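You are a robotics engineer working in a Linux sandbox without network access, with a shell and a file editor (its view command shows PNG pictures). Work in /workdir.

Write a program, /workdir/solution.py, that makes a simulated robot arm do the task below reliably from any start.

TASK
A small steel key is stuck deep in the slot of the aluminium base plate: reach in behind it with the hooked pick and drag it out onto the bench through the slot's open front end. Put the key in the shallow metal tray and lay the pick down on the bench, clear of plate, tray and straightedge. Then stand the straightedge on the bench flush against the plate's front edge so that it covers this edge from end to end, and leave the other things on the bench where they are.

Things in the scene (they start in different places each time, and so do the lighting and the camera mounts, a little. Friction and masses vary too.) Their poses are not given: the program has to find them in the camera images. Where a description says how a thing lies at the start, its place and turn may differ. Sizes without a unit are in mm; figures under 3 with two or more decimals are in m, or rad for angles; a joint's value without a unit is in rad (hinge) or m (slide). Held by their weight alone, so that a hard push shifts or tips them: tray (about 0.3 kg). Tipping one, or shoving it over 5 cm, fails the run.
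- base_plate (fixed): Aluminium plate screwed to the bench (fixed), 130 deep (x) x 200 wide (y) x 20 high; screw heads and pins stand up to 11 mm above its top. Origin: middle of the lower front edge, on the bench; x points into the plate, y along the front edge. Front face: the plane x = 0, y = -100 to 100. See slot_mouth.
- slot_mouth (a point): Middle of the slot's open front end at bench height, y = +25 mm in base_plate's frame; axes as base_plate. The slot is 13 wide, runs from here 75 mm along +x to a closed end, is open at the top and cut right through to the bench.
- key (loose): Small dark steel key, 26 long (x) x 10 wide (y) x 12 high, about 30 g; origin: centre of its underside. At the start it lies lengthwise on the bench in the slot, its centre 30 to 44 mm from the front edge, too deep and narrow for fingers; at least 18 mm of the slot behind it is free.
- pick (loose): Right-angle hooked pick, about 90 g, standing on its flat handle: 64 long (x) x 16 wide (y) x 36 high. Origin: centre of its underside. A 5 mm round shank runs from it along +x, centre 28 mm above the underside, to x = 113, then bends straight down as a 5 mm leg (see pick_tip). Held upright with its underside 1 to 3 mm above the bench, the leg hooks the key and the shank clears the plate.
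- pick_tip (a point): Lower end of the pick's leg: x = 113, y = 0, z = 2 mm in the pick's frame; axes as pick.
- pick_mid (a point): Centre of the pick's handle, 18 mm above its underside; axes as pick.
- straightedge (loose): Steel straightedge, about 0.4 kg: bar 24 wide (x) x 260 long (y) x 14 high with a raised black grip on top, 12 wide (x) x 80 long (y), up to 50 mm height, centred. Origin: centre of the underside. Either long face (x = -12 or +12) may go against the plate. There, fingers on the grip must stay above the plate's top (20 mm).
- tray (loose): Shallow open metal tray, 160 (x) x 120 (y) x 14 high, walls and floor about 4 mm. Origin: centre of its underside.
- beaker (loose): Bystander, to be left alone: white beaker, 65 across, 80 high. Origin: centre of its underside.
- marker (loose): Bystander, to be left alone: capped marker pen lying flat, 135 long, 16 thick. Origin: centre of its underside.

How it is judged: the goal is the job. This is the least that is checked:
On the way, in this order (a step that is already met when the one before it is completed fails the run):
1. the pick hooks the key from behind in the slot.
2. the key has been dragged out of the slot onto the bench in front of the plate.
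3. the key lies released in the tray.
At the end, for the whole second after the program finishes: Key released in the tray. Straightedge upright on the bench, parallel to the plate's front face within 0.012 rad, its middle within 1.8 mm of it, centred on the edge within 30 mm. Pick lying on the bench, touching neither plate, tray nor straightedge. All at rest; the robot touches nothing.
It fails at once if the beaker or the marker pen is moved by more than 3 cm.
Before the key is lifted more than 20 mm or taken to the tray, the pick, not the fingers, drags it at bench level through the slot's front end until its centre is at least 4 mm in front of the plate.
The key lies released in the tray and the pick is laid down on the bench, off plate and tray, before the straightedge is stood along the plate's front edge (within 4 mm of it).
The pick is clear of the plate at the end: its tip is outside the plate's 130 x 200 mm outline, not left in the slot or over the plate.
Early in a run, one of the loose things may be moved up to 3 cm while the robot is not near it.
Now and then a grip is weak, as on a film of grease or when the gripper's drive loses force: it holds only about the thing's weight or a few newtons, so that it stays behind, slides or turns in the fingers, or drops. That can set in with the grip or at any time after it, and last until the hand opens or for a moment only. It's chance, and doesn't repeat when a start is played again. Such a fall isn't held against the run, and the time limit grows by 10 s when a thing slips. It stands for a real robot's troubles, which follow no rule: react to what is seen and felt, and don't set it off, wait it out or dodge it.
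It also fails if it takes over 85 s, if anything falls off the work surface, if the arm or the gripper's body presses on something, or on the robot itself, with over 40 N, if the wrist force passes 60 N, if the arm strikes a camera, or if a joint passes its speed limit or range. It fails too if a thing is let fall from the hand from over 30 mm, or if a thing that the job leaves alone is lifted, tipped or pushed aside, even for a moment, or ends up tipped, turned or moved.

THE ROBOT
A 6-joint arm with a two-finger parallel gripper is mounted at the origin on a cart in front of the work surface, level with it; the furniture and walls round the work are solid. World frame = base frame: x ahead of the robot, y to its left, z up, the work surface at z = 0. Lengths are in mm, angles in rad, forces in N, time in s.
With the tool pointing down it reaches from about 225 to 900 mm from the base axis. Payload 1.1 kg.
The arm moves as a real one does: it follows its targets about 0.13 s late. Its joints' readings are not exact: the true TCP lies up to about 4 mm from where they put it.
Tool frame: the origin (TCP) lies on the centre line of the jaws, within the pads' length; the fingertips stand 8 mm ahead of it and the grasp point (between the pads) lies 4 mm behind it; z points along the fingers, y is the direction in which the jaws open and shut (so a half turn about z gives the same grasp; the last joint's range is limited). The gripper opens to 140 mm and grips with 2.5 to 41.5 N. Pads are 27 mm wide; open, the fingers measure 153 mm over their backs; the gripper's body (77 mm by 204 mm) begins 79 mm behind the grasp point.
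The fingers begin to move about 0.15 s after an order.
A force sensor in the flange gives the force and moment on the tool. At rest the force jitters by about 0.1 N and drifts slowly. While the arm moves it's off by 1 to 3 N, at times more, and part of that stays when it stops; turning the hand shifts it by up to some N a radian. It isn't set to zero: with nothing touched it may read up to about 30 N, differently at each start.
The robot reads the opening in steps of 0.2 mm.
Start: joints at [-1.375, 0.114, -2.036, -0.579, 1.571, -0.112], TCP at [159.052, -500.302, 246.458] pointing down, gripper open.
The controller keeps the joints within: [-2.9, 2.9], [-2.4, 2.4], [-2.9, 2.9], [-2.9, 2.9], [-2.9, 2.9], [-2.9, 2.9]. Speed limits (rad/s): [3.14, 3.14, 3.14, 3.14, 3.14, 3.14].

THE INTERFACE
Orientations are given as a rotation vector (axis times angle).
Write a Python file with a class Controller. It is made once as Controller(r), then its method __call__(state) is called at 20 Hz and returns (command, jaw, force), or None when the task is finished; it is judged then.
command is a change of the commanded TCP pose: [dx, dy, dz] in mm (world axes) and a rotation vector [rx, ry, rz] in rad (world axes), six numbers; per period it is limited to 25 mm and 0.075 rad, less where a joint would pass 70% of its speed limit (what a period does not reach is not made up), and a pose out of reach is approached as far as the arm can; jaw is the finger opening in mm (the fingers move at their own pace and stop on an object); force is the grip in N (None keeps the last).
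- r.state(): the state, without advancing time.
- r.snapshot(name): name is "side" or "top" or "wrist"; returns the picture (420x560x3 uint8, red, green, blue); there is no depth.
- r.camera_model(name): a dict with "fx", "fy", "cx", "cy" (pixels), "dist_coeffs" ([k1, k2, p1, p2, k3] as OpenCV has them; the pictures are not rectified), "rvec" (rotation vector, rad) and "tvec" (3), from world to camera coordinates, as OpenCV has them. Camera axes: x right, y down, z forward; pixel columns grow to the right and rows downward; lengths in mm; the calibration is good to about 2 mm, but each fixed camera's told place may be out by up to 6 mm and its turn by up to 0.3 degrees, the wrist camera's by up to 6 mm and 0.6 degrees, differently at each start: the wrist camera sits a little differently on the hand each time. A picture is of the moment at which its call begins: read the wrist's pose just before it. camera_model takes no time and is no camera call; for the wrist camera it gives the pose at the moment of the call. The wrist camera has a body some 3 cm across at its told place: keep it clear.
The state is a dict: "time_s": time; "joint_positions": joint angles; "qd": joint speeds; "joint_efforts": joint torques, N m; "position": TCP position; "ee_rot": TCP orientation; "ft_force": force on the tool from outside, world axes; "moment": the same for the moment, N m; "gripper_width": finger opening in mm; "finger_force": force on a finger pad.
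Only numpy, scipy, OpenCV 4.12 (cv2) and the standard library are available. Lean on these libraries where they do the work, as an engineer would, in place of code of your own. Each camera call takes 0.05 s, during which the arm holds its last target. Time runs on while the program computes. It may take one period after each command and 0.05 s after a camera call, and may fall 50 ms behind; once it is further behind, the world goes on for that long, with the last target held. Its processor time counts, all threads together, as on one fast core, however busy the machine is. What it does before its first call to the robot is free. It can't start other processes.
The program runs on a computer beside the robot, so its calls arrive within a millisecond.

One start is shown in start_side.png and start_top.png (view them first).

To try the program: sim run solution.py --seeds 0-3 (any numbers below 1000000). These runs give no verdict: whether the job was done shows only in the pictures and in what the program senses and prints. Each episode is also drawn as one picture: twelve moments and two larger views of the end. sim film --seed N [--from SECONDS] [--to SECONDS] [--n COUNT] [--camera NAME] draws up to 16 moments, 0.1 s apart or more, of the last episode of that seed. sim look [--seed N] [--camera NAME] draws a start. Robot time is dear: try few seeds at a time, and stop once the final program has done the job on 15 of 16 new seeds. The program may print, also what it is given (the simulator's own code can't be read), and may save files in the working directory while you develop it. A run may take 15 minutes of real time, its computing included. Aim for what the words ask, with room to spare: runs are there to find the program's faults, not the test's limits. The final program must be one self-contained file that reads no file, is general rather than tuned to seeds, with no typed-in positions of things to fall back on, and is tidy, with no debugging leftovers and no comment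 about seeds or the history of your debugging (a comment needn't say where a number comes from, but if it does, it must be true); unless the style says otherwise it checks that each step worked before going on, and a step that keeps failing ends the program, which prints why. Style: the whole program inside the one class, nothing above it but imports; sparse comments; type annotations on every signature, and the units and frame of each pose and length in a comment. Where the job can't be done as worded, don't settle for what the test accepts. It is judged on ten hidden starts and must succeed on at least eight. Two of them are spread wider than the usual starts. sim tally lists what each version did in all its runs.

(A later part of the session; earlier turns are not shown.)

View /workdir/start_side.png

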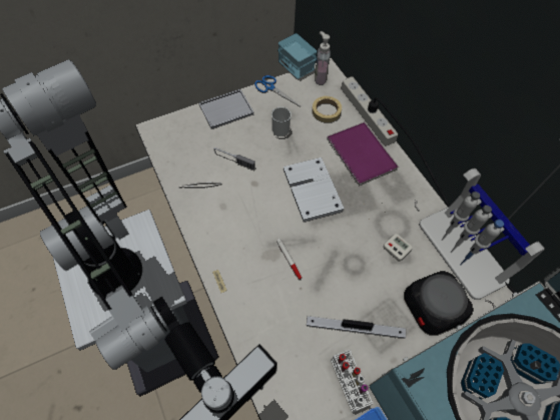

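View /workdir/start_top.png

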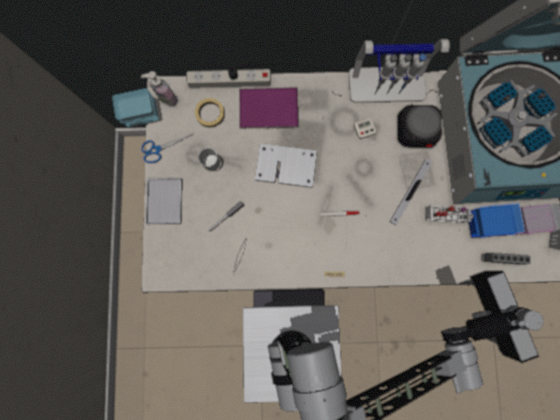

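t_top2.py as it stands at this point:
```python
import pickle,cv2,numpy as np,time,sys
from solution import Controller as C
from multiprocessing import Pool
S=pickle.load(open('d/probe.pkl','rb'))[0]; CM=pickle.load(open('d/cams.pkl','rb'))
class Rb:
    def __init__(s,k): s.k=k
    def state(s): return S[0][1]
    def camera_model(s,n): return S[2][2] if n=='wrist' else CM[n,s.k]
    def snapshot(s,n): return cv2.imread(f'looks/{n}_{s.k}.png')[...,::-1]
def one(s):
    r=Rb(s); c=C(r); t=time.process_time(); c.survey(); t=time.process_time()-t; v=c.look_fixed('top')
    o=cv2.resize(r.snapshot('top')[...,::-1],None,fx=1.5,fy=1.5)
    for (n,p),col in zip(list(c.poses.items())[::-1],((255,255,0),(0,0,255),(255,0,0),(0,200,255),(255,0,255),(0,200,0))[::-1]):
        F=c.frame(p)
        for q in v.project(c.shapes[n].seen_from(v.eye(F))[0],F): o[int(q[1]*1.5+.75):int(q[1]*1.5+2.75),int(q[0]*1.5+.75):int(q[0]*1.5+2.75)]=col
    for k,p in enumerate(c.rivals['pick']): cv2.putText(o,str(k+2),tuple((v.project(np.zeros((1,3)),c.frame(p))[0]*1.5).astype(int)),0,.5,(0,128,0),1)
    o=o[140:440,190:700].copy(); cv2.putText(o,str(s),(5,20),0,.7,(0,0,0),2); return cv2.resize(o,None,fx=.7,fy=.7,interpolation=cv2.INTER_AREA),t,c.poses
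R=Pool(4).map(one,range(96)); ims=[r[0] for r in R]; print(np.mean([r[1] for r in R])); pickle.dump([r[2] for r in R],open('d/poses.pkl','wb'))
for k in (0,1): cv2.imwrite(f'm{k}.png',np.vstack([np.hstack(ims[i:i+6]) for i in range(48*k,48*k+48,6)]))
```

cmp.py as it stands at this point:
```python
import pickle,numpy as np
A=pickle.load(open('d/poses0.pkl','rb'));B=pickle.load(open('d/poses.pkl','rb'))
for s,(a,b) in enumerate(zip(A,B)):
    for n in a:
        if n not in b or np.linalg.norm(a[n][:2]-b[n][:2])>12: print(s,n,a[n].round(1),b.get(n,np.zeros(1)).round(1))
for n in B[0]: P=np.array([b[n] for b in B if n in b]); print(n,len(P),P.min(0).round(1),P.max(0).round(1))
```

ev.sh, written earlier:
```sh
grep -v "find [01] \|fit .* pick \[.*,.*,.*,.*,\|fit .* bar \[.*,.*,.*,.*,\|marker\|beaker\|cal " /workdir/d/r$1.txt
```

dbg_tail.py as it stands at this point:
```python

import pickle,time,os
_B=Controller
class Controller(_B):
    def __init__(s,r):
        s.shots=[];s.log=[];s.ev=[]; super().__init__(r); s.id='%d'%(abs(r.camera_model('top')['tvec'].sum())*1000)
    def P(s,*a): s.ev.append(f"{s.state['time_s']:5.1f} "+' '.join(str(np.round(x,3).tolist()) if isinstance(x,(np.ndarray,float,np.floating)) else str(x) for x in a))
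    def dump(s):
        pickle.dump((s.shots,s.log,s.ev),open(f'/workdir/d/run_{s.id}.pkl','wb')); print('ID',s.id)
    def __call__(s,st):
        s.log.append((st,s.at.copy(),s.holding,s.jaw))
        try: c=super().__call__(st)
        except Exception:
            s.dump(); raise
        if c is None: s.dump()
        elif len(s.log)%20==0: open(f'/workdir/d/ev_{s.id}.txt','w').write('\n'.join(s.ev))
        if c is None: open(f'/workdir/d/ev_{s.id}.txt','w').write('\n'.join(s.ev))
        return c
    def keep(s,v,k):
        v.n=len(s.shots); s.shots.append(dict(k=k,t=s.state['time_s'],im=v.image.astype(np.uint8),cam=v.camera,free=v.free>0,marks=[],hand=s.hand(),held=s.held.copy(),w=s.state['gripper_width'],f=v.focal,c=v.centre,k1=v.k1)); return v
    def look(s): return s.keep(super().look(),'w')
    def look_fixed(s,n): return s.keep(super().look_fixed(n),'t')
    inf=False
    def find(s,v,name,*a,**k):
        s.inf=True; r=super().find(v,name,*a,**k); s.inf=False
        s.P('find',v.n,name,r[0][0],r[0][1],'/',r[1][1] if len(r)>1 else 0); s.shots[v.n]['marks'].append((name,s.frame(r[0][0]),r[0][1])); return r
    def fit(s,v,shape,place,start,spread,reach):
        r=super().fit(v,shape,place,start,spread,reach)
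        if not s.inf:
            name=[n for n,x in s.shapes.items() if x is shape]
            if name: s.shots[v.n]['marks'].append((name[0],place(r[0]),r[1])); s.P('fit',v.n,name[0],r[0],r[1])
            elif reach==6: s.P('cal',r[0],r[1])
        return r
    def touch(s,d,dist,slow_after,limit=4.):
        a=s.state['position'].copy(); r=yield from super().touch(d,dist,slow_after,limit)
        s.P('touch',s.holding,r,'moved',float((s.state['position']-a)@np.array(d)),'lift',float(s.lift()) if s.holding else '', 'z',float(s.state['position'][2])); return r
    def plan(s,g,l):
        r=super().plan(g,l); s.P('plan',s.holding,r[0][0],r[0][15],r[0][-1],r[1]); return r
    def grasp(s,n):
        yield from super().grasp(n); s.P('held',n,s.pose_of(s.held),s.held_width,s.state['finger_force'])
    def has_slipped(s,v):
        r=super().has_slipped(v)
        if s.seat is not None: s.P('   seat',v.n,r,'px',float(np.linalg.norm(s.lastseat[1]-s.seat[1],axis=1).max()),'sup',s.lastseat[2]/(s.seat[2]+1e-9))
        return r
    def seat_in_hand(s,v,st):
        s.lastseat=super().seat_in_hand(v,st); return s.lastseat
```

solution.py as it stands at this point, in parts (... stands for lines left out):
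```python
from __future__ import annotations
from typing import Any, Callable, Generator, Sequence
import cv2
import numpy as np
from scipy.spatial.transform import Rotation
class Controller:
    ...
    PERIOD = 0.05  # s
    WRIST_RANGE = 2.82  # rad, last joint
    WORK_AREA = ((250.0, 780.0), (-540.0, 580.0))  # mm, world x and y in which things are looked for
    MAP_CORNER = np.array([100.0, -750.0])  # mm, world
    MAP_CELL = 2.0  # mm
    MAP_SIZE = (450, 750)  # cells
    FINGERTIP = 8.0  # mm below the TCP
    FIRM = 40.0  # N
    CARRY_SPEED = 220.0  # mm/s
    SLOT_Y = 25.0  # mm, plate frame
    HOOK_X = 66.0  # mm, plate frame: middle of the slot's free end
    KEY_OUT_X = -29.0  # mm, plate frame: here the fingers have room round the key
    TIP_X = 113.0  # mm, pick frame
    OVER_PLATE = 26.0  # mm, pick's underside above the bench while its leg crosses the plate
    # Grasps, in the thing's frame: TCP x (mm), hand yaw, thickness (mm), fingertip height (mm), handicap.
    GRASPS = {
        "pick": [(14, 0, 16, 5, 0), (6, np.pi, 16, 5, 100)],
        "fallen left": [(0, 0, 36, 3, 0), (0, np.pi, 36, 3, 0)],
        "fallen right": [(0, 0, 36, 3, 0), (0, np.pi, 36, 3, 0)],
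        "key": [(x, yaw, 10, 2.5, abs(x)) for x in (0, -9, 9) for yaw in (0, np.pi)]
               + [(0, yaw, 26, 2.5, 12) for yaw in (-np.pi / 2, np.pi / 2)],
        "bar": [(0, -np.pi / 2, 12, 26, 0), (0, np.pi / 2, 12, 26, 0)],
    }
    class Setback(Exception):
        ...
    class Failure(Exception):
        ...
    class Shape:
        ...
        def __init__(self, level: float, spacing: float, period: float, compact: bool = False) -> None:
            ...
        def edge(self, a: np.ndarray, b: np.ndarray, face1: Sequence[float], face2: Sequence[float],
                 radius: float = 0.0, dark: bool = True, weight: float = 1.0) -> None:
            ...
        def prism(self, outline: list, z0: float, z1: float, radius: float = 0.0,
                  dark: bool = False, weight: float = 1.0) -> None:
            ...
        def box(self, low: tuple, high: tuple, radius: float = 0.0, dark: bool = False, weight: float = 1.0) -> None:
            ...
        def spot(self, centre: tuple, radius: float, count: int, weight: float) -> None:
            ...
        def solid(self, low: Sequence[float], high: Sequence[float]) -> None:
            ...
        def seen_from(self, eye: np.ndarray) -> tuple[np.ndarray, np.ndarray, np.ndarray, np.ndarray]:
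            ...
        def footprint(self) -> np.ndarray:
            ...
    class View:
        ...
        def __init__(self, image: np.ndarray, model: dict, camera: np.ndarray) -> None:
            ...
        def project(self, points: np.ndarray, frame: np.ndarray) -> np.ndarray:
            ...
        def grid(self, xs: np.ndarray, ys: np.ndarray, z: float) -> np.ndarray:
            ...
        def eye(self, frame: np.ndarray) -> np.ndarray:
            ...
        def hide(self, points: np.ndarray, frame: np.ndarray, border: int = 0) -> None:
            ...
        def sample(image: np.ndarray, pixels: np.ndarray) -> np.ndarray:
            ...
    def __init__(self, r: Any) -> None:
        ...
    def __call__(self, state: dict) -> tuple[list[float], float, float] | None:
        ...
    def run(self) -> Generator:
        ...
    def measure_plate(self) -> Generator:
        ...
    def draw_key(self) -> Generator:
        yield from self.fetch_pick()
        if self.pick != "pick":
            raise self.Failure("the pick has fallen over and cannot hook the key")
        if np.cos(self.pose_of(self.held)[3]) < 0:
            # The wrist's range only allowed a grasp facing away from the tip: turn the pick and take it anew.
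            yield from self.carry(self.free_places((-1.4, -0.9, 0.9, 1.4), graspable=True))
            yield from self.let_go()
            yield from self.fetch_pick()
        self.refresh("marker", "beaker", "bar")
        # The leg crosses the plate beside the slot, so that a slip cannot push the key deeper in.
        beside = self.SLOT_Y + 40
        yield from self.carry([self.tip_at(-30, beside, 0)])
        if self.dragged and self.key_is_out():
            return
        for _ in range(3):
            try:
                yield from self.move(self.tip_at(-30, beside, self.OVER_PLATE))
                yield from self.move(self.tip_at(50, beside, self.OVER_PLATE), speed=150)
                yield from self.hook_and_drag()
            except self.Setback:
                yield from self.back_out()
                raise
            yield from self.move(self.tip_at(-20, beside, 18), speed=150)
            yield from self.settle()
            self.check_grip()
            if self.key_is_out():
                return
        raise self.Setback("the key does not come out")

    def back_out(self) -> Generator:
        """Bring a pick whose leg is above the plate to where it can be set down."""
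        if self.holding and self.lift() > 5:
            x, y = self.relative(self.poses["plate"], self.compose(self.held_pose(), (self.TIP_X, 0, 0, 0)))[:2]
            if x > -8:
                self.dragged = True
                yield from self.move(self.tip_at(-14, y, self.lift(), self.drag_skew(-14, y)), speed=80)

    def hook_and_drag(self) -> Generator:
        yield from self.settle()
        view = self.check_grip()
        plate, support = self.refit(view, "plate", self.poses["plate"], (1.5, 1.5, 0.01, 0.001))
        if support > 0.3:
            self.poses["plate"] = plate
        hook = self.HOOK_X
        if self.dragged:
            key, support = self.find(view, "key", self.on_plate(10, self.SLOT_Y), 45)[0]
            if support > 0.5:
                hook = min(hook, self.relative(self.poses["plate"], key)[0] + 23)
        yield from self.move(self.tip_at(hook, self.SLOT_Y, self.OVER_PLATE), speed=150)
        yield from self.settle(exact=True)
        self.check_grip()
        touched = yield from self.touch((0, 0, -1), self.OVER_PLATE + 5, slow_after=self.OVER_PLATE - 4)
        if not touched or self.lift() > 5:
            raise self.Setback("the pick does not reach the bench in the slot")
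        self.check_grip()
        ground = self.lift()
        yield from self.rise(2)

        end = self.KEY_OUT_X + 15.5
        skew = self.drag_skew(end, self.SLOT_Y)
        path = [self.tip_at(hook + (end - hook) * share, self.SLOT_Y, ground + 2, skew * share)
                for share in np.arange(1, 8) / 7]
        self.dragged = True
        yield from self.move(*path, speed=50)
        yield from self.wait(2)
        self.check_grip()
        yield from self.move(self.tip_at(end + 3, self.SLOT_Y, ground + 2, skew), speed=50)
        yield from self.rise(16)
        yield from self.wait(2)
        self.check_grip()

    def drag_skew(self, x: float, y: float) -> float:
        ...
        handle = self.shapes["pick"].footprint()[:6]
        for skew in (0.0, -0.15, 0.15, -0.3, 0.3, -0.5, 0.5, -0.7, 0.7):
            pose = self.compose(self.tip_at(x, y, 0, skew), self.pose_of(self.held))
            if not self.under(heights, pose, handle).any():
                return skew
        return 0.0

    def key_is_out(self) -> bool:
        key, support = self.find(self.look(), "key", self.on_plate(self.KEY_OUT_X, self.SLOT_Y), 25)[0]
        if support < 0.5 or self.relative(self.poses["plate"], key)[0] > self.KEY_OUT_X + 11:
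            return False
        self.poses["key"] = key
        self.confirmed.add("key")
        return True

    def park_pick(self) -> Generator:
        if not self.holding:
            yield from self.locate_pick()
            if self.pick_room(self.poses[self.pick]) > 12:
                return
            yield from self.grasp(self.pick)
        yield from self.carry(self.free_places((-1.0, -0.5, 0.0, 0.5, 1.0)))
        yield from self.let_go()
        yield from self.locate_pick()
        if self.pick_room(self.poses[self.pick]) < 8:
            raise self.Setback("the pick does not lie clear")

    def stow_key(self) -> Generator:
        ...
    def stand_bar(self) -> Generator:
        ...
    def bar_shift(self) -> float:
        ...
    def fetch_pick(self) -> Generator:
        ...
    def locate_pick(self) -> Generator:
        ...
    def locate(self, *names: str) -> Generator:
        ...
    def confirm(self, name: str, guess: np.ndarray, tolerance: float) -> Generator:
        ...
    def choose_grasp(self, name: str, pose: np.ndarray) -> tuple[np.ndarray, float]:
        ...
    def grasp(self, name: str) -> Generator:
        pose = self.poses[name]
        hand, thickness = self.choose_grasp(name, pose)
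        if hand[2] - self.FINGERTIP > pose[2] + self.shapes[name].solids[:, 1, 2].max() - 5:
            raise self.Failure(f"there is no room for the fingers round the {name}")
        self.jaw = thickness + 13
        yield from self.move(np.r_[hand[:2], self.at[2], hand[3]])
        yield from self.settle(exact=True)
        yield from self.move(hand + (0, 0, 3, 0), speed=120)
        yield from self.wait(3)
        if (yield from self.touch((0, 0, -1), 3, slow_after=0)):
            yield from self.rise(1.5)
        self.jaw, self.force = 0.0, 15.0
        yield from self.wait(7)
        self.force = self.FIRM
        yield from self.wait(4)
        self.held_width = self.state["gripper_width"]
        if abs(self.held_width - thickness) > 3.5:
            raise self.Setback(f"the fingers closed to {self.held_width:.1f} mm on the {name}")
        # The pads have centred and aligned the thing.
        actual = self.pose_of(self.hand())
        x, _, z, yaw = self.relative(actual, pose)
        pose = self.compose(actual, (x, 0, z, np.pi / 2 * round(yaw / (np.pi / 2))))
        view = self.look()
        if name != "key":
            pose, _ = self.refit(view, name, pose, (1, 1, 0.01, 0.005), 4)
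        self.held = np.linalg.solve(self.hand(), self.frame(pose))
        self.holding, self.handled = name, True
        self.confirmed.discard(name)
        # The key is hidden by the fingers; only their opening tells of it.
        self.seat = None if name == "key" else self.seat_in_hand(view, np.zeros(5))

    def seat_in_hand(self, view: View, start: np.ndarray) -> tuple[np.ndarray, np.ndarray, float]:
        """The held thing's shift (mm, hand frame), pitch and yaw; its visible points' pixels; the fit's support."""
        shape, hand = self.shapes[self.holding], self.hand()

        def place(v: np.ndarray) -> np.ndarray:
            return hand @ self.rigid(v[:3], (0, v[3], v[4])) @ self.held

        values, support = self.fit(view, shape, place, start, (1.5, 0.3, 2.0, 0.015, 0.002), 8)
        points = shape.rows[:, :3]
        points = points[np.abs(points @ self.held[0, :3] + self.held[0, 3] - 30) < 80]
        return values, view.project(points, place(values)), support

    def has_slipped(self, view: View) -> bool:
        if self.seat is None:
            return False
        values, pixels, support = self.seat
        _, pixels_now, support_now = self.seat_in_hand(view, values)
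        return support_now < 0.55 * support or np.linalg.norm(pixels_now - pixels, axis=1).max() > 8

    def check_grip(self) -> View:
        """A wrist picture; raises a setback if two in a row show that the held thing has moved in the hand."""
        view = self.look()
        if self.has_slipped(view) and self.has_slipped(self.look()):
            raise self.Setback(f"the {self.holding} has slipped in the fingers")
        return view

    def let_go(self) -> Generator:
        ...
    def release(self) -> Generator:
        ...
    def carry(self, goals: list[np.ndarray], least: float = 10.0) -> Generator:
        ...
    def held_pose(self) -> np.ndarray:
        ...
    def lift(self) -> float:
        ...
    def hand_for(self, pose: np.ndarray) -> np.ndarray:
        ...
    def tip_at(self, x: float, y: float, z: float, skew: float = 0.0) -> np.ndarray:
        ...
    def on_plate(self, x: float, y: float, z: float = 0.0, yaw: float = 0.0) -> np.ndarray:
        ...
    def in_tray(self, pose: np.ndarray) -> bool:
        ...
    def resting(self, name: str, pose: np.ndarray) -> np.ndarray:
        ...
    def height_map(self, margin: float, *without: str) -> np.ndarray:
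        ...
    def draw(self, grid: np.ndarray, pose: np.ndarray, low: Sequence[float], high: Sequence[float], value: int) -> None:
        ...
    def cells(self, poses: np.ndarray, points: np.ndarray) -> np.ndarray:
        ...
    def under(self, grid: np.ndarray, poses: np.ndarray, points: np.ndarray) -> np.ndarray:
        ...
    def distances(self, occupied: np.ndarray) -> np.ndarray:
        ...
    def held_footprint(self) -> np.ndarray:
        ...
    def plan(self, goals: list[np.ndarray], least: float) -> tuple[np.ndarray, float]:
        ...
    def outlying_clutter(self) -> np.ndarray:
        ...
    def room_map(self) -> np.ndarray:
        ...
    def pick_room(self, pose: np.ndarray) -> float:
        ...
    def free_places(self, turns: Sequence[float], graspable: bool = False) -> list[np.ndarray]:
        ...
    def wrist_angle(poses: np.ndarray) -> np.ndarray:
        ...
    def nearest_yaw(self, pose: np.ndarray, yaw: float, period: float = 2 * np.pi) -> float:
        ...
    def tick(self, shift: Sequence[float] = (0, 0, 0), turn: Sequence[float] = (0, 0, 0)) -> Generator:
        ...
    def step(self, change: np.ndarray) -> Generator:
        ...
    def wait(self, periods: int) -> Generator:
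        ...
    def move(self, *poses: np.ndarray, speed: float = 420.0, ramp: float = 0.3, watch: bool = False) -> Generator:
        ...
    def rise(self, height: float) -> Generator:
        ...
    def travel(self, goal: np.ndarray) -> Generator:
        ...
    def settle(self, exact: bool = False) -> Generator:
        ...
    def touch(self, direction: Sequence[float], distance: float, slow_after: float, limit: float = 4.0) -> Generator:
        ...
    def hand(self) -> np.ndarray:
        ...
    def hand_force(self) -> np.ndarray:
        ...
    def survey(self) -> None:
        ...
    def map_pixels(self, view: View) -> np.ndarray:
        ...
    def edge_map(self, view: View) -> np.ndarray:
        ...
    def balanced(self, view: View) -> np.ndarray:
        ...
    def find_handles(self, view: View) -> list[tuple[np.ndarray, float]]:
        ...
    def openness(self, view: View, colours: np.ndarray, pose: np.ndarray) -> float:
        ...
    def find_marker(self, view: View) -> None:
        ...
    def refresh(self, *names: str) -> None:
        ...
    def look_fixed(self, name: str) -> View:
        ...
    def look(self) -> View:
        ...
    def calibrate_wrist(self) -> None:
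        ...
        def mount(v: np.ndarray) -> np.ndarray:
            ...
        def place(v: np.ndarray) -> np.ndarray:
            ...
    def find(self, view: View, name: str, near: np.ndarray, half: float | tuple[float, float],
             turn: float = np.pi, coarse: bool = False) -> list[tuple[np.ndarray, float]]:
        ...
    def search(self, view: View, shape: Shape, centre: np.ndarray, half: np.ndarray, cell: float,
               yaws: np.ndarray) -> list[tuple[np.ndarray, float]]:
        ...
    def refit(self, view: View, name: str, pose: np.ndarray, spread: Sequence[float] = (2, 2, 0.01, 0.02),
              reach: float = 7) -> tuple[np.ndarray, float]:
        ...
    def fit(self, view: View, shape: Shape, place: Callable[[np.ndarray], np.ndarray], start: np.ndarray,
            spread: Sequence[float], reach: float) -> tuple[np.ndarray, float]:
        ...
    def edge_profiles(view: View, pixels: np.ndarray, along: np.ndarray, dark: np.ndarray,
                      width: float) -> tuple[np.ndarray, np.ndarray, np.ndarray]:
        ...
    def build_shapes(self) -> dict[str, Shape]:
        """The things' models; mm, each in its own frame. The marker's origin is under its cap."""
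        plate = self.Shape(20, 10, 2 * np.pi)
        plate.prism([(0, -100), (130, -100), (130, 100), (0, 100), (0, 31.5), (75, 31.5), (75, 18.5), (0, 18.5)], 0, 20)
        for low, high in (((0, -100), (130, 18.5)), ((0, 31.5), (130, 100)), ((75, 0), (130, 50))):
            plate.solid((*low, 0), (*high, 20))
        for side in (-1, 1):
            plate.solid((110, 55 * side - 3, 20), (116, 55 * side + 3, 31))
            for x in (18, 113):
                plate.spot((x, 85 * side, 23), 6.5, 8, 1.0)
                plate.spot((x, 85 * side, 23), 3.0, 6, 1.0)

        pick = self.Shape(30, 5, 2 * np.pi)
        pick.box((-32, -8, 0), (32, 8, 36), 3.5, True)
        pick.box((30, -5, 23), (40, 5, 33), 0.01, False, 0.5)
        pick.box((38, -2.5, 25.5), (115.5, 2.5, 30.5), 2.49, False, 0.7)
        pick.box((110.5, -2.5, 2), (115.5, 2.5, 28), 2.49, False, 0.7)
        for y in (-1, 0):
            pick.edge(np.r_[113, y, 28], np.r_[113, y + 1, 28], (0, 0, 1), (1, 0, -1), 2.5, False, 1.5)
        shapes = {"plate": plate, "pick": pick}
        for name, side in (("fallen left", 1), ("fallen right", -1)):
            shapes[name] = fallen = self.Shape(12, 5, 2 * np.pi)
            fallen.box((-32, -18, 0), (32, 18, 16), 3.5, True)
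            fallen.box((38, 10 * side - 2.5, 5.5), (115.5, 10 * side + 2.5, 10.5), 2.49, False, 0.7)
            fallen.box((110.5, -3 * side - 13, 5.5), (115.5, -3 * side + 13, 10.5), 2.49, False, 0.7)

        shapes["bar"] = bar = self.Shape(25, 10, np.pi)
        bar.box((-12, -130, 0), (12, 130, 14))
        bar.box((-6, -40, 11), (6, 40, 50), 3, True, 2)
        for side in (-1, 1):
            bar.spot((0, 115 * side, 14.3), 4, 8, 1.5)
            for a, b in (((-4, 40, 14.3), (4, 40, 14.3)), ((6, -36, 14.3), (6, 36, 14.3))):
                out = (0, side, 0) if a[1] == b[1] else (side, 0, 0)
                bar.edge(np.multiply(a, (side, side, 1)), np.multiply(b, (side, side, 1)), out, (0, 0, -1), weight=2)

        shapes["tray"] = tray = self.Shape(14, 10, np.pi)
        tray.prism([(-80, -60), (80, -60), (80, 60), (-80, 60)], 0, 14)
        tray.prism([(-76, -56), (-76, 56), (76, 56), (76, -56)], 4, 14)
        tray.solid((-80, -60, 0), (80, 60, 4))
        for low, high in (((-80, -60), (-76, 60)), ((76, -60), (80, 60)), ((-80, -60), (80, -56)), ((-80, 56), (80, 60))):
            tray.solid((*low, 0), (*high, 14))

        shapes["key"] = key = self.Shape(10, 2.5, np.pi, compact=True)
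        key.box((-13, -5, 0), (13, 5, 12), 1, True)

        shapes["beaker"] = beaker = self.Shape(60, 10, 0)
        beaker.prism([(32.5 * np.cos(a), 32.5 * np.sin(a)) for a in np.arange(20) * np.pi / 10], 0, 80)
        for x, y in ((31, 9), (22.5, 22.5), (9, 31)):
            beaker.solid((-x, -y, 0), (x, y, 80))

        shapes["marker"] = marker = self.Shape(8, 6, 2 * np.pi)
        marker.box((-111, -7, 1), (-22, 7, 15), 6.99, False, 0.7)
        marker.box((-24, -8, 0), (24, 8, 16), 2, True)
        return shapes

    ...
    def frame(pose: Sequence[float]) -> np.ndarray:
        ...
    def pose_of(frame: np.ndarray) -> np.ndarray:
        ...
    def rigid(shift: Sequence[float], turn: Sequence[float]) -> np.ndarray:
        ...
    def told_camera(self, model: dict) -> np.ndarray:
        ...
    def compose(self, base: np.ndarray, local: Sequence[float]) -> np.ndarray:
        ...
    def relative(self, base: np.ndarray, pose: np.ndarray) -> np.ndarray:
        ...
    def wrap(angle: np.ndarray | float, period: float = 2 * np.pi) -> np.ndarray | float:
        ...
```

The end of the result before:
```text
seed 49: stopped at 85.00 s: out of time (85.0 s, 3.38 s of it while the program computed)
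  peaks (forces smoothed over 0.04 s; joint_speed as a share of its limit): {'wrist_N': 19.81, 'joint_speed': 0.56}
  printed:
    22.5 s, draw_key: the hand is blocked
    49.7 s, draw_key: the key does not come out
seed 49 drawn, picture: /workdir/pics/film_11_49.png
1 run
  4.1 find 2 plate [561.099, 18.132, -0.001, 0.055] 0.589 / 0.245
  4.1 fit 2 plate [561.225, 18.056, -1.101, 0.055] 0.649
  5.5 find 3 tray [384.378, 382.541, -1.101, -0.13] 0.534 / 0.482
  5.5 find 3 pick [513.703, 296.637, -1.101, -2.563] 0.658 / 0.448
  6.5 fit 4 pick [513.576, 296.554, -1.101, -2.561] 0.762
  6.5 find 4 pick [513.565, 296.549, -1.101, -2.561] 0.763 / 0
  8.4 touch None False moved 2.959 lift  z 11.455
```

```bash
cd /workdir; mv d/ev_*.txt d/r49.txt; sh ev.sh 49 | head -120; sed -i "s/        if c is None: s.dump()/        if st['time_s']>83: c=None\n        if c is None: s.dump()/" dbg_tail.py; sim film --seed 49 --from 16 --to 31 --n 16 --camera wrist
```

```text
  4.2 find 2 plate [561.058, 18.2, -0.001, 0.054] 0.583 / 0.27
  4.2 fit 2 plate [561.212, 18.11, -1.169, 0.054] 0.641
  5.5 find 3 tray [384.373, 382.502, -1.169, -0.13] 0.541 / 0.51
  5.5 find 3 pick [514.638, 297.337, -1.169, -2.563] 0.716 / 0.433
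  6.7 fit 4 pick [513.486, 296.514, -1.169, -2.56] 0.762
  6.7 find 4 pick [513.461, 296.505, -1.169, -2.56] 0.762 / 0
  8.6 touch None False moved 2.953 lift  z 10.934
  9.2 fit 5 pick [513.407, 296.587, -1.169, 3.724] 0.0
  9.2 held pick [7.115, -0.003, -12.058, -3.142] 15.826 39.999
  9.2 plan pick [508.448, 293.209, 11.831, 0.582] [524.353, 311.608, 11.831, 1.068] [508.448, 309.209, 11.831, 1.482] 10.0
  9.6    seat 6 False px 0.0 sup 0.0
 10.0    seat 7 False px 0.0 sup 0.0
 10.5    seat 8 False px 0.0 sup 0.0
 11.0    seat 9 False px 0.0 sup 0.0
 12.1 touch pick True moved 9.157 lift 0.846 z 10.875
 15.8 fit 10 pick [508.517, 316.608, -1.169, -1.647] 0.627
 15.8 find 10 pick [508.82, 319.776, -1.169, -1.649] 0.682 / 0.511
 17.8 touch None False moved 2.943 lift  z 11.48
 18.4 fit 11 pick [508.56, 319.038, -1.169, -1.648] 0.516
 18.4 held pick [-12.51, 0.167, -12.609, -0.001] 15.826 39.998
 18.4 find 12 bar [499.185, -289.604, -1.169, 0.171] 0.371 / 0
 18.4 plan pick [507.724, 305.819, 11.831, -1.649] [455.463, 176.373, 11.628, -0.775] [427.399, 75.779, 11.439, 0.055] 13.633
 19.0    seat 13 False px 3.206 sup 1.163
 19.5    seat 14 False px 3.069 sup 1.17
 19.9    seat 15 False px 2.852 sup 1.151
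 20.0 INJECT
 20.1 INJECT
 20.1 INJECT
 20.2 INJECT
 20.4    seat 16 False px 4.628 sup 0.76
 20.8    seat 17 False px 4.849 sup 1.021
 21.2    seat 18 False px 5.739 sup 1.053
 23.3 touch pick True moved 10.705 lift 15.018 z 25.686
 24.5 fit 19 pick [431.666, 77.363, -1.169, 0.064] 0.664
 24.5 find 19 pick [431.663, 77.355, -1.169, 0.064] 0.666 / 0.171
 26.5 touch None False moved 3.017 lift  z 11.81
 27.1 fit 20 pick [430.608, 77.433, -1.169, 0.068] 0.603
 27.1 held pick [-15.051, 0.229, -12.969, 0.003] 15.826 39.998
 27.1 find 21 bar [499.292, -289.428, -1.169, 0.174] 0.377 / 0
 27.1 plan pick [445.634, 78.254, 11.831, 0.064] [437.517, 76.986, 11.815, 0.057] [429.942, 75.803, 11.8, 0.051] 23.97
 27.9    seat 22 False px 1.836 sup 1.005
 28.5    seat 23 False px 0.955 sup 0.961
 28.5 find 24 key [506.624, 33.906, -1.169, -1.562] 0.231 / 0.151
 29.6    seat 25 False px 5.283 sup 1.045
 29.6 fit 25 plate [561.929, 17.728, -1.169, 0.055] 0.458
 29.6 find 25 key [599.854, 41.437, -1.169, 0.06] 0.312 / 0.269
 30.7    seat 26 False px 3.089 sup 0.858
 32.7 touch pick True moved 25.94 lift 0.045 z 11.777
 32.7    seat 27 False px 0.554 sup 0.954
 34.8    seat 28 False px 2.028 sup 1.058
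 35.5    seat 29 False px 4.216 sup 0.938
 36.3    seat 30 False px 2.744 sup 0.977
 36.4 find 31 key [532.106, 40.122, -1.169, 0.059] 0.38 / 0.232
 37.6    seat 32 False px 1.539 sup 1.015
 37.6 fit 32 plate [561.256, 17.616, -1.169, 0.054] 0.454
 37.6 find 32 key [529.647, 39.908, -1.169, 0.059] 0.815 / 0.277
 38.8    seat 33 False px 3.761 sup 0.963
 40.9 touch pick True moved 25.925 lift 0.043 z 11.774
 40.9    seat 34 False px 2.602 sup 1.055
 41.5    seat 35 False px 0.967 sup 0.997
 42.1    seat 36 False px 3.695 sup 0.985
 43.0    seat 37 False px 0.459 sup 0.99
 43.0 find 38 key [529.993, 39.983, -1.169, 0.062] 0.469 / 0.221
 44.3    seat 39 False px 1.829 sup 0.939
 44.3 fit 39 plate [561.981, 17.677, -1.169, 0.055] 0.481
 44.3 find 39 key [528.453, 39.804, -1.169, 0.061] 0.705 / 0.271
 45.6    seat 40 False px 1.509 sup 0.957
 47.6 touch pick True moved 25.972 lift 0.008 z 11.772
 47.6    seat 41 False px 0.604 sup 0.999
 48.2    seat 42 False px 1.303 sup 0.988
 48.8    seat 43 False px 3.76 sup 0.953
 49.7    seat 44 False px 1.554 sup 1.008
 49.7 find 45 key [530.046, 39.975, -1.169, 0.062] 0.442 / 0.228
 51.3 touch pick True moved 17.96 lift 0.022 z 11.771
 52.6 fit 46 pick [423.466, 74.814, -1.169, 0.058] 0.711
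 52.6 find 46 pick [422.041, 74.806, -1.169, 0.058] 0.725 / 0.191
 54.6 touch None False moved 3.01 lift  z 12.025
 55.2 fit 47 pick [423.191, 75.026, -1.169, 0.06] 0.596
 55.2 held pick [-12.613, 0.215, -13.176, 0.002] 15.826 39.996
 55.2 find 48 bar [499.557, -289.501, -1.169, 0.18] 0.378 / 0
 55.2 plan pick [436.017, 75.617, 11.831, 0.058] [431.987, 75.378, 11.922, 0.055] [428.226, 75.156, 12.007, 0.053] 23.97
 55.9    seat 49 False px 0.439 sup 0.931
 56.4    seat 50 False px 0.595 sup 0.938
 56.5 find 51 key [529.65, 39.987, -1.169, 0.057] 0.762 / 0.237
 56.5 plan pick [428.226, 75.156, 35.976, 0.053] [428.226, 141.362, 35.976, 0.053] [428.226, 203.156, 35.976, 0.053] 13.633
 56.8    seat 52 False px 0.494 sup 0.982
 57.2    seat 53 False px 0.648 sup 0.944
 57.6    seat 54 False px 0.649 sup 0.916
 58.1    seat 55 False px 0.426 sup 0.921
 60.0 touch pick True moved 24.218 lift -0.263 z 11.999
 61.4 fit 56 pick [414.695, 202.412, -1.169, 0.058] 0.747
 61.4 find 56 pick [414.495, 202.416, -1.169, 0.057] 0.745 / 0.236
 62.5 fit 57 key [528.252, 40.44, -1.169, 0.061] 0.871
 62.5 find 57 key [528.23, 40.399, -1.169, 0.031] 0.789 / 0.085
 64.3 touch None False moved 2.64 lift  z 9.074
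 64.9 held key [0.615, -0.003, -10.345, 0.0] 9.65 40.0
 64.9 find 59 tray [385.182, 380.462, -1.169, -0.138] 0.407 / 0
 64.9 plan key [528.252, 40.44, 9.331, 0.061] [492.688, 207.86, 3.9, -0.046] [359.583, 385.742, -1.169, -0.13] 36.467
 68.1 find 62 tray [387.029, 382.932, -1.169, -0.134] 0.436 / 0.37
 70.7 touch key True moved 20.819 lift 4.154 z 13.059
 72.0 fit 63 key [367.291, 385.887, 2.831, -0.126] 0.841
 72.0 find 63 key [367.267, 385.853, 2.831, -0.101] 0.813 / 0.219
 72.0 find 64 bar [499.258, -289.714, -1.169, 0.173] 0.368 / 0
 74.8 find 65 bar [500.019, -290.282, -1.169, 0.2] 0.687 / 0.541
 75.7 fit 66 bar [500.356, -291.017, -1.169, 0.198] 0.735
 75.7 find 66 bar [500.358, -291.024, -1.169, 0.198] 0.74 / 0
 77.5 touch None False moved 2.897 lift  z 32.494
 78.1 fit 67 bar [500.399, -290.412, -1.169, 0.196] 0.557
 78.1 held bar [-0.883, 0.231, -33.664, 1.57] 11.773 40.001
 78.1 plan bar [500.358, -291.024, 32.831, -1.373] [516.585, -72.222, 32.657, -1.455] [521.861, 14.58, 32.495, -1.515] 14.8
 78.6    seat 68 False px 0.12 sup 0.974
 79.0    seat 69 False px 0.37 sup 0.984
 79.5    seat 70 False px 0.967 sup 0.962
 79.9    seat 71 False px 0.436 sup 0.957
 80.4    seat 72 False px 0.811 sup 0.944
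 80.8    seat 73 False px 0.339 sup 0.96
 81.8    seat 74 False px 0.56 sup 0.994
 83.2 touch bar True moved 11.484 lift 0.473 z 32.514
picture: /workdir/pics/part_0_49.png
```

View /workdir/pics/part_0_49.png

```bash
cd /workdir; python3 - <<'E'
import pickle,cv2,numpy as np
from solution import Controller as C
c=C.__new__(C); SH=c.build_shapes(); row=[]
for sd,ids in ((0,(5,9)),(12,(5,14,17)),(77,(5,12,15))):
    S,L,E=pickle.load(open(f'd/r{sd}.pkl','rb'))
    for i in ids:
        s=S[i]; v=C.View(s['im'],dict(fx=s['f'][0],fy=s['f'][1],cx=s['c'][0],cy=s['c'][1],dist_coeffs=[s['k1'],0]),s['cam']); k=3.5
        o=cv2.resize(cv2.convertScaleAbs(s['im'][...,::-1],alpha=1.7),None,fx=k,fy=k,interpolation=cv2.INTER_CUBIC)
        if s['marks']:
            n,F,q=s['marks'][0]
            for p in v.project(SH[n].seen_from(v.eye(F))[0],F): cv2.circle(o,tuple(np.rint((p+.5)*k-.5).astype(int)),2,(0,0,255),-1)
        row.append(o[:,720:1000])
cv2.imwrite('m.png',np.hstack(row))
E
```

View /workdir/m.png

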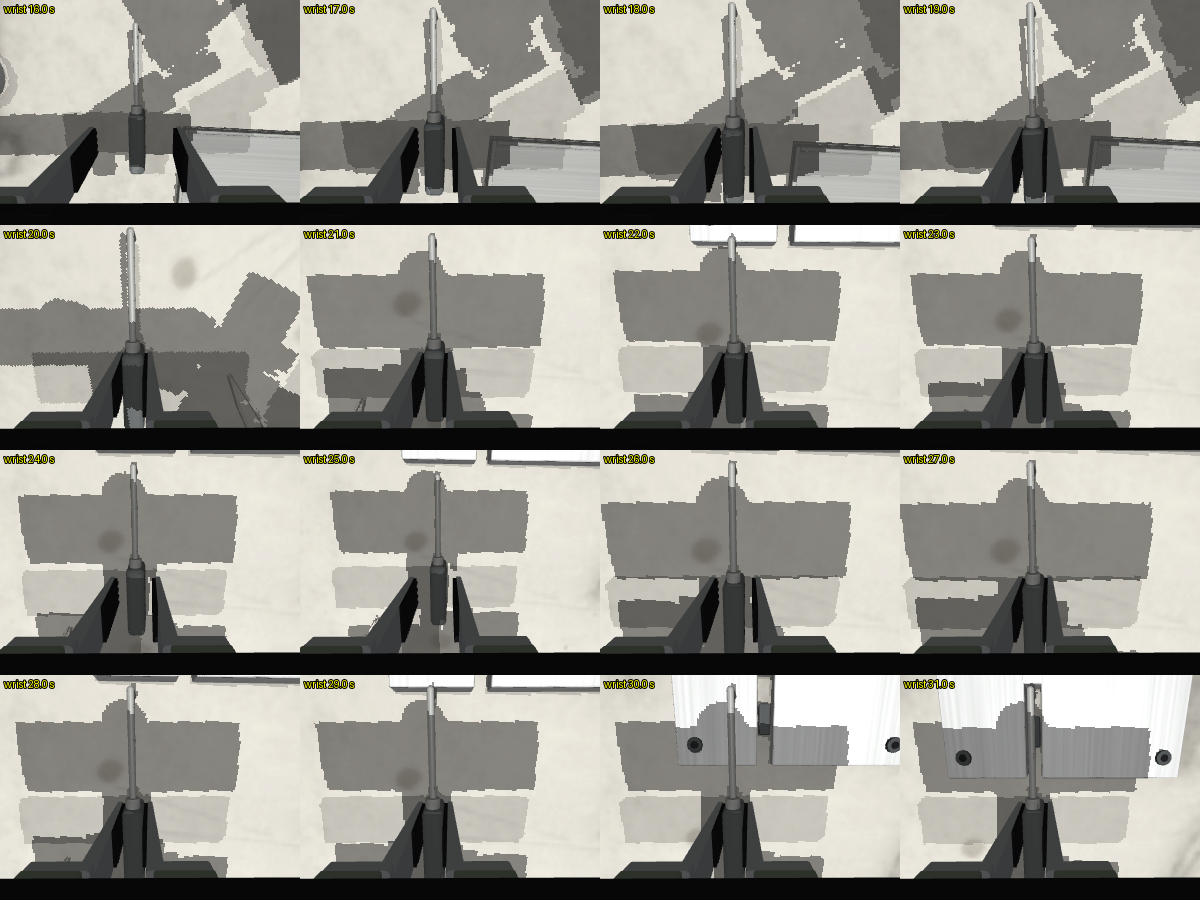

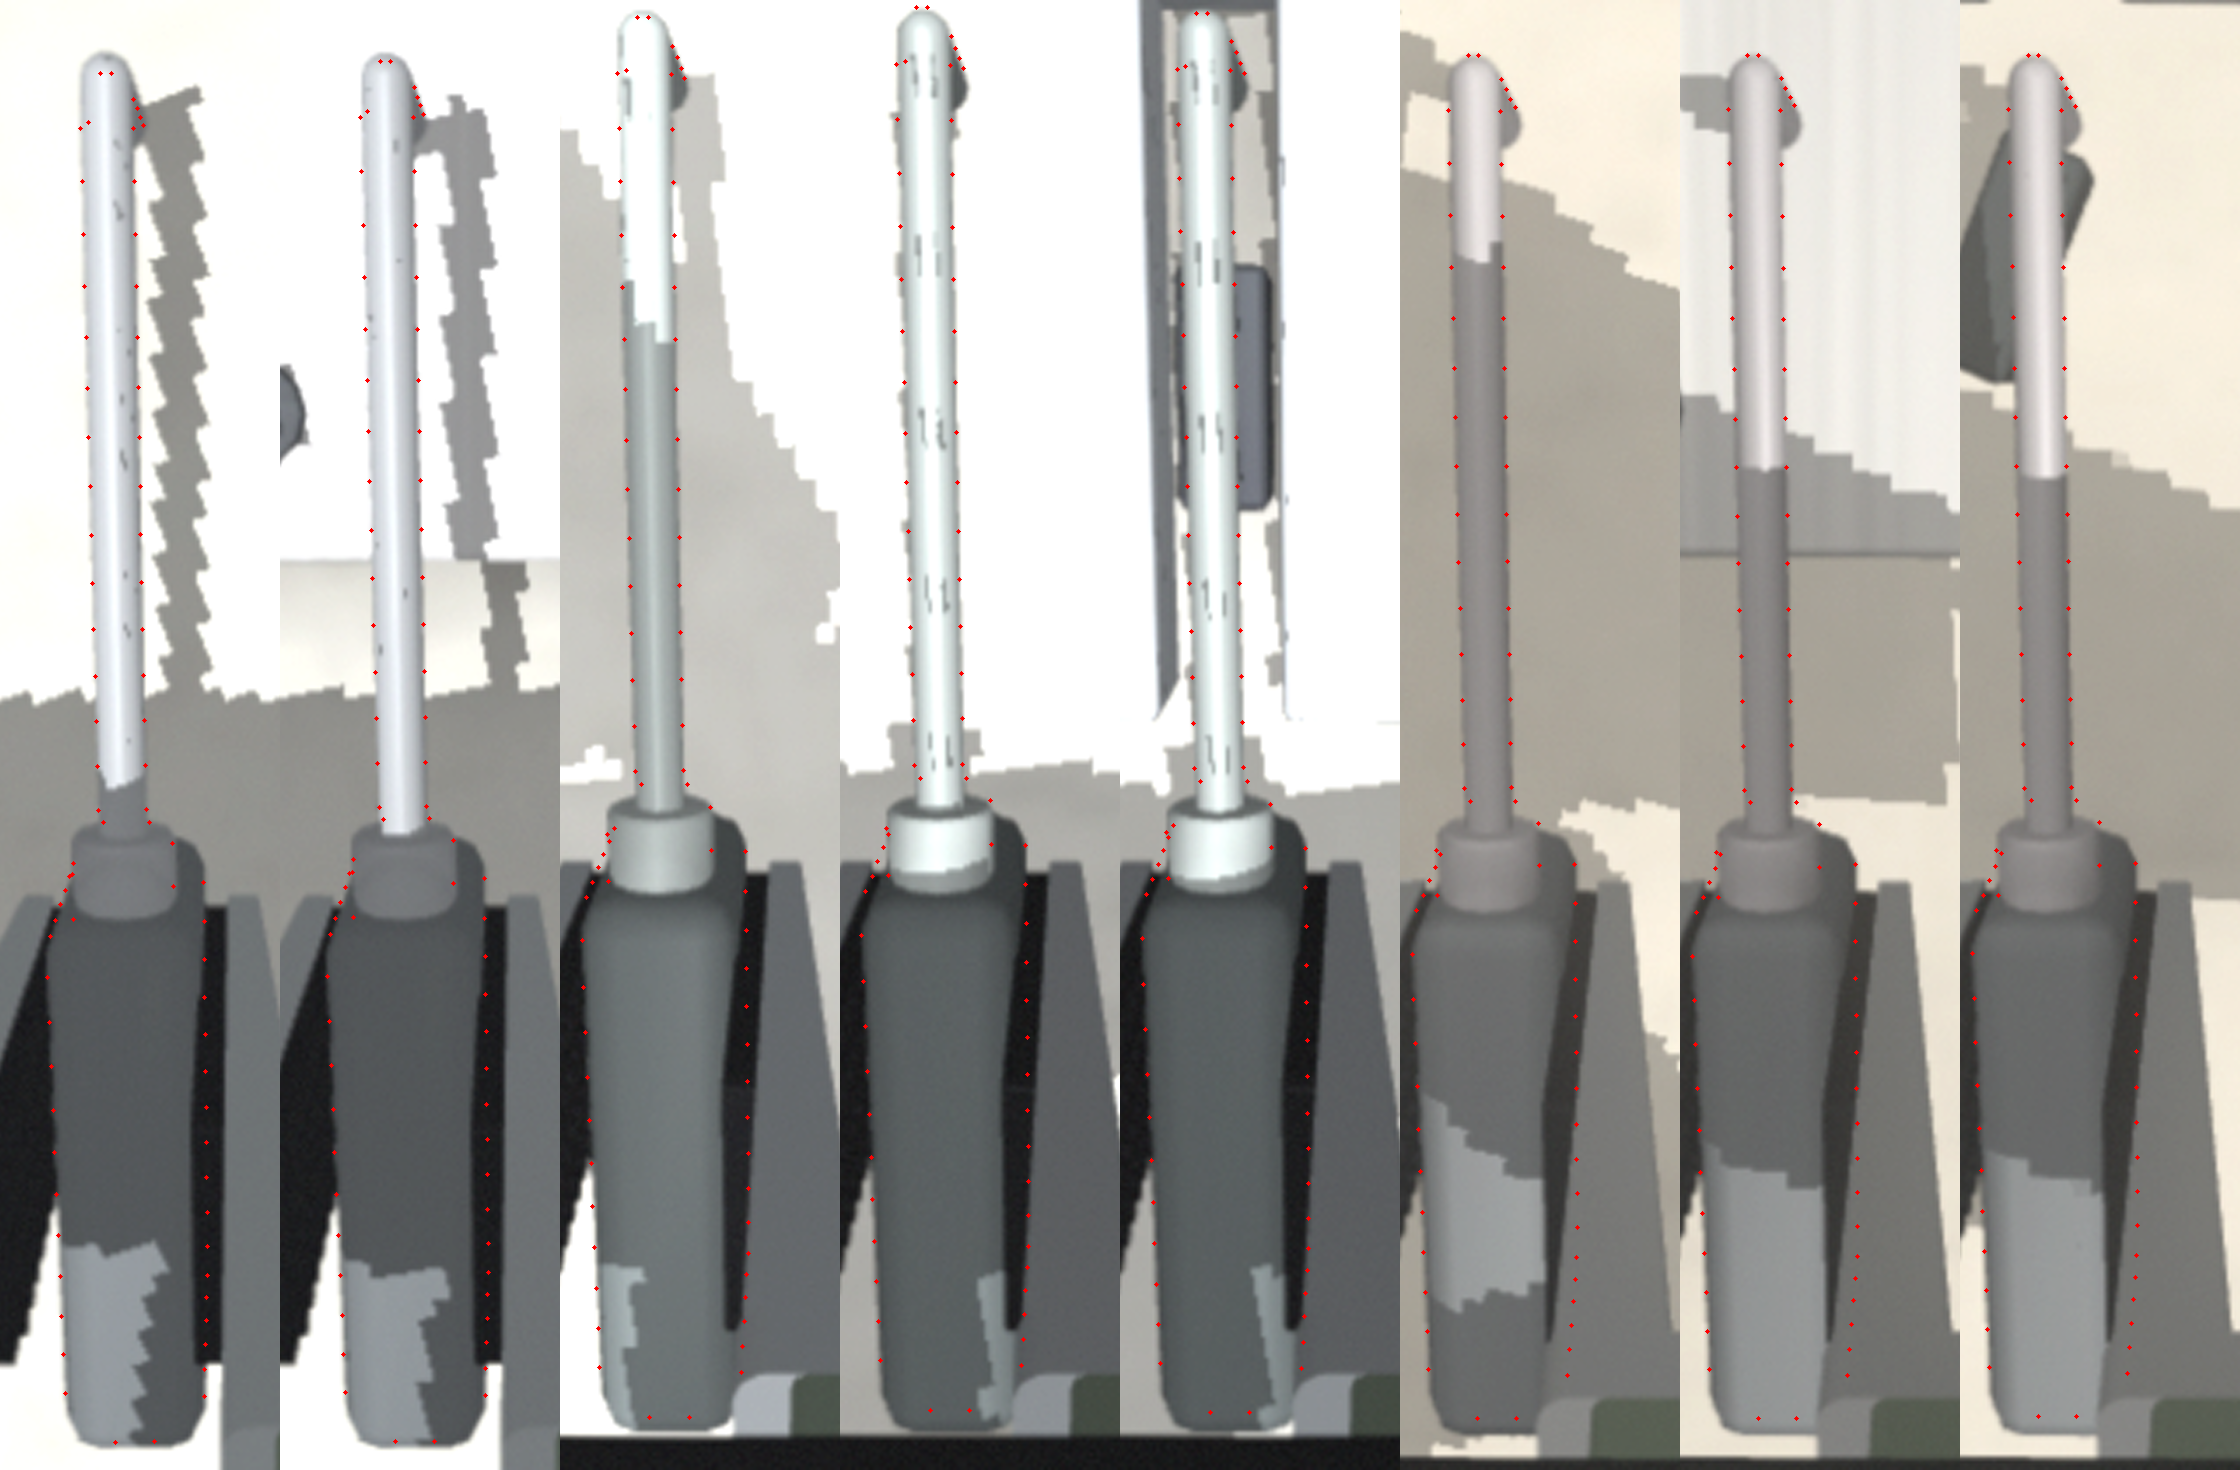

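```bash
cd /workdir; python3 - <<'E'
s=open('solution.py').read()
def rep(a,b,n=1):
    global s
    assert s.count(a)>=1,a
    s=s.replace(a,b)
def between(a,b,new):
    global s
    i=s.index(a); j=s.index(b,i); s=s[:i]+new+s[j:]
between('        pick.box((-32, -8, 0)','        shapes = {"plate"','''        pick.box((-32, -8, 0), (32, 8, 36), 3, True)
        pick.box((37, -2.5, 25.5), (115.5, 2.5, 30.5), 2.49, False, 0.7)
        pick.box((110.5, -2.5, 2), (115.5, 2.5, 28), 2.49, False, 0.5)
        for angle in np.linspace(-0.8, 0.8, 5):
            c, s = np.cos(angle), np.sin(angle)
            bend, across = np.r_[113, 0, 28], 0.1 * np.r_[-s, c, 0]
            pick.edge(bend - across, bend + across, (0, 0, 1), (c, s, -9), 2.5, False, 1)
            for x in (32, 39):  # the ferrule's two rims
                rim, across = np.r_[x, 5 * s, 28 + 5 * c], 0.1 * np.r_[0, c, -s]
                pick.edge(rim - across, rim + across, (0, 0, 1), (0, 0, 1), 0, False, 1 if x == 32 else 0.6)
''')
between('    def seat_in_hand(','    def check_grip(','''    def seat_in_hand(self, view: View, start: np.ndarray, freedom: float) -> tuple[np.ndarray, float]:
        """The held thing's slide between the pads (x, z in mm, pitch; hand frame) and the fit's support."""
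        spread = freedom * np.array([3, 7, 0.04])
        return self.fit(view, self.shapes[self.holding], self.slid, start, spread, max(2.5, 16 * freedom))

    def slid(self, slide: np.ndarray) -> np.ndarray:
        """The held thing's frame after a slide between the pads."""
        return self.hand() @ self.rigid((slide[0], 0, slide[1]), (0, slide[2], 0)) @ self.held

    def has_slipped(self, view: View) -> bool:
        """Whether the held thing is gone from its seat, or is clearly better matched some way from it."""
        if self.seat is None:
            return False
        seat, first_support = self.seat
        _, seated = self.seat_in_hand(view, seat, 0.004)
        slide, support = max((self.seat_in_hand(view, seat - (0, drop, 0), 1.0) for drop in (0, 10)),
                             key=lambda item: item[1])
        points = self.shapes[self.holding].footprint()
        moved = np.linalg.norm(np.c_[points, np.ones(len(points))] @ (self.slid(slide) - self.slid(seat)).T, axis=1)
        return seated < 0.45 * first_support or (support > seated + 0.1 and moved.max() > 4)

''')
rep("self.seat_in_hand(view, np.zeros(5))","self.seat_in_hand(view, np.zeros(3), 0.2)")
rep('"pick": [(14, 0, 16, 5, 0), (6,','"pick": [(17, 0, 16, 5, 0), (0,')
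rep('''            yield from self.move(self.tip_at(-20, beside, 18), speed=150)
            yield from self.settle()
            self.check_grip()
            if self.key_is_out():
                return
''','''            if self.key_is_out():
                return
''')
between('        if self.dragged and self.key_is_out():','    def back_out','''        try:
            for _ in range(3):
                yield from self.rise(max(0.0, self.OVER_PLATE - self.lift()))
                yield from self.wait(2)
                self.check_grip()
                yield from self.move(self.tip_at(30 if self.dragged else 45, beside, self.OVER_PLATE), speed=150)
                yield from self.settle()
                hook = self.inspect_slot()
                if hook is None:
                    return
                yield from self.hook_and_drag(hook)
        except self.Setback:
            yield from self.back_out()
            raise
        yield from self.back_out()
        raise self.Setback("the key does not come out")

''')
between('    def hook_and_drag','        yield from self.move(self.tip_at(hook,','''    def inspect_slot(self) -> float | None:
        """Where to lower the leg (mm, plate x), or None if the key lies out on the bench."""
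        view = self.check_grip()
        plate, support = self.refit(view, "plate", self.poses["plate"], (1.5, 1.5, 0.01, 0.001))
        if support > 0.35:
            self.poses["plate"] = plate
        if not self.dragged:
            return self.HOOK_X
        key, support = self.find(view, "key", self.on_plate(-5, self.SLOT_Y), 45)[0]
        if support < 0.45:
            return self.HOOK_X
        x = self.relative(self.poses["plate"], key)[0]
        if x > self.KEY_OUT_X + 11:
            return min(self.HOOK_X, x + 23)
        self.poses["key"] = key
        self.confirmed.add("key")
        return None

    def hook_and_drag(self, hook: float) -> Generator:
        """Lower the leg into the slot at `hook` (mm, plate x) and draw it out through the mouth."""
''')
rep('''        yield from self.rise(16)
        yield from self.wait(2)
        self.check_grip()
''','')
between('    def key_is_out','    def park_pick','')
rep('''            if x > -8:
                self.dragged = True
''','''            if x > -8:
                self.dragged |= abs(y - self.SLOT_Y) < 8
''')
open('solution.py','w').write(s)
s=open('dbg_tail.py').read()
s=s[:s.index('    def has_slipped')]+'''    def has_slipped(s,v):
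        s.ls=[]; s.inf=True; r=super().has_slipped(v); s.inf=False
        if s.seat is not None: b=max(s.ls[1:],key=lambda a:a[1]); s.P('   seat',v.n,r,b[0]-s.seat[0],'first',s.seat[1],'seated',s.ls[0][1],'gain',b[1]-s.ls[0][1]); s.shots[v.n]['marks'].append((s.holding,s.slid(b[0]),b[1]))
        return r
    ls=[]
    def seat_in_hand(s,v,st,f):
        r=super().seat_in_hand(v,st,f); s.ls.append(r); return r
'''
s=s.replace("w=s.state['gripper_width'],","w=s.state['gripper_width'],st=s.state,holding=s.holding,")
open('dbg_tail.py','w').write(s)
E
cat > t_seat.py <<'E'
import sys,pickle,cv2,numpy as np,time
from solution import Controller as C
np.set_printoptions(precision=2,suppress=True,linewidth=200)
c=C.__new__(C); c.shapes=c.build_shapes(); c.rng=np.random.default_rng(0)
def mkv(s):
    v=C.View(s['im'],dict(fx=s['f'][0],fy=s['f'][1],cx=s['c'][0],cy=s['c'][1],dist_coeffs=[s['k1'],0]),s['cam']); v.free=s['free'].astype(np.float32); return v
P=[(0,0,0),(0,5,0),(0,8,0),(2,13,0),(-3,13,0),(0,22,0),(6,0,0),(0,0,.08),(0,0,-.08)]
for sd in sys.argv[1:]:
    S,L,E=pickle.load(open(f'd/r{sd}.pkl','rb')); groups=[]
    for i,s in enumerate(S):
        if s['k']=='w' and (abs(s['w']-15.8)<.5 or abs(s['w']-11.8)<.5):
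            if groups and groups[-1][-1]>=i-2 and abs(S[groups[-1][-1]]['w']-s['w'])<1: groups[-1].append(i)
            else: groups.append([i])
    for g in groups:
        if len(g)<3: continue
        c.holding='pick' if S[g[0]]['w']>14 else 'bar'; s=S[g[0]]; c.hand=lambda:s['hand']; v=mkv(s)
        pose,q=c.refit(v,c.holding,c.pose_of(s['hand']@S[g[1]]['held']),(1,1,.01,.005),4); c.held=np.linalg.solve(s['hand'],c.frame(pose)); seat=c.seat_in_hand(v,np.zeros(3),.2)
        res=[];nul=[];t=time.time()
        for i in g[1:]:
            s=S[i]; v=mkv(s); row=[]
            for p in P: c.seat=(seat[0]+p,seat[1]); row.append(c.has_slipped(v))
            a=c.seat_in_hand(v,seat[0],.004)[1]; b=c.seat_in_hand(v,seat[0],1); nul.append((a,b[1]-a,*np.abs(b[0]-seat[0])*[1,1,100])); res.append(row)
        print(sd,c.holding,len(g),seat[0],round(seat[1],2),'rate',np.mean(res,0),'null min',np.min(nul,0)[0].round(2),'max',np.max(nul,0)[1:],round((time.time()-t)/len(res)/10,3))
E
OMP_NUM_THREADS=1 python3 t_seat.py 0 12 77; OMP_NUM_THREADS=1 python3 t_top2.py; python3 cmp.py | head -20
```

```text
0 pick 10 [ 0.05  0.05 -0.  ] 0.58 rate [0. 1. 1. 1. 1. 1. 1. 1. 1.] null min 0.55 max [0.01 0.31 0.34 1.06] 0.011
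0 bar 4 [-0.88  0.82 -0.  ] 0.51 rate [0. 1. 1. 1. 1. 1. 0. 1. 1.] null min 0.47 max [0.03 0.37 0.19 1.77] 0.01
12 pick 20 [ 0.03  0.07 -0.  ] 0.57 rate [0.   1.   1.   1.   1.   1.   0.89 1.   1.  ] null min 0.46 max [0.13 2.36 0.96 2.54] 0.011
12 bar 8 [-0.   -0.02 -0.  ] 0.61 rate [0. 1. 1. 1. 1. 1. 0. 1. 1.] null min 0.61 max [0.   0.06 0.35 0.97] 0.01
77 pick 17 [-0.18  0.36 -0.  ] 0.56 rate [0. 1. 1. 1. 1. 1. 1. 1. 1.] null min 0.46 max [0.07 1.04 0.41 2.38] 0.011
77 bar 8 [ 0.03  1.22 -0.  ] 0.53 rate [0.   1.   1.   1.   1.   1.   0.71 1.   1.  ] null min 0.51 max [0.02 0.18 0.92 0.64] 0.01
2.0246441480104167
12 pick [ 430.5 -495.4    0.    -1.6] [523.3 338.3   0.    3.1]
20 beaker [ 603.7 -253.8    0.     0. ] [640.6 229.9  -0.    0. ]
52 marker [ 447.9 -521.3    0.     1.5] [ 432.9 -276.6    0.    -1.5]
65 beaker [ 244.9 -236.5    0.    -0. ] [651.9 226.6   0.    0. ]
74 beaker [ 601.7 -254.1   -0.     0. ] [708.4 271.3  -0.    0. ]
77 beaker [ 447.7 -497.6   -0.     0. ] [682.6 258.1  -0.    0. ]
86 beaker [ 733.1 -268.5   -0.     0. ] [689.8 268.9   0.    0. ]
90 beaker [733.3 194.2  -0.    0. ] [714. 212.  -0.   0.]
90 pick [ 3.695e+02 -2.090e+01 -0.000e+00 -3.000e-01] [426.7 329.9  -0.   -1.2]
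marker 96 [ 272.8 -415.7   -0.    -2.5] [494.7 -95.7   0.    2. ]
plate 96 [ 5.232e+02 -1.803e+02 -0.000e+00 -2.000e-01] [ 6.383e+02  1.575e+02 -0.000e+00  2.000e-01]
bar 96 [ 342.  -421.2   -0.    -1.6] [ 606.5 -167.7    0.     1.5]
tray 96 [ 3.870e+02  3.097e+02 -0.000e+00 -2.000e-01] [5.752e+02 4.554e+02 0.000e+00 1.000e-01]
beaker 96 [618.9  96.4  -0.   -0. ] [723.1 337.7   0.    0. ]
pick 96 [351.5  93.3  -0.   -3. ] [599.1 380.9   0.    3.1]
```

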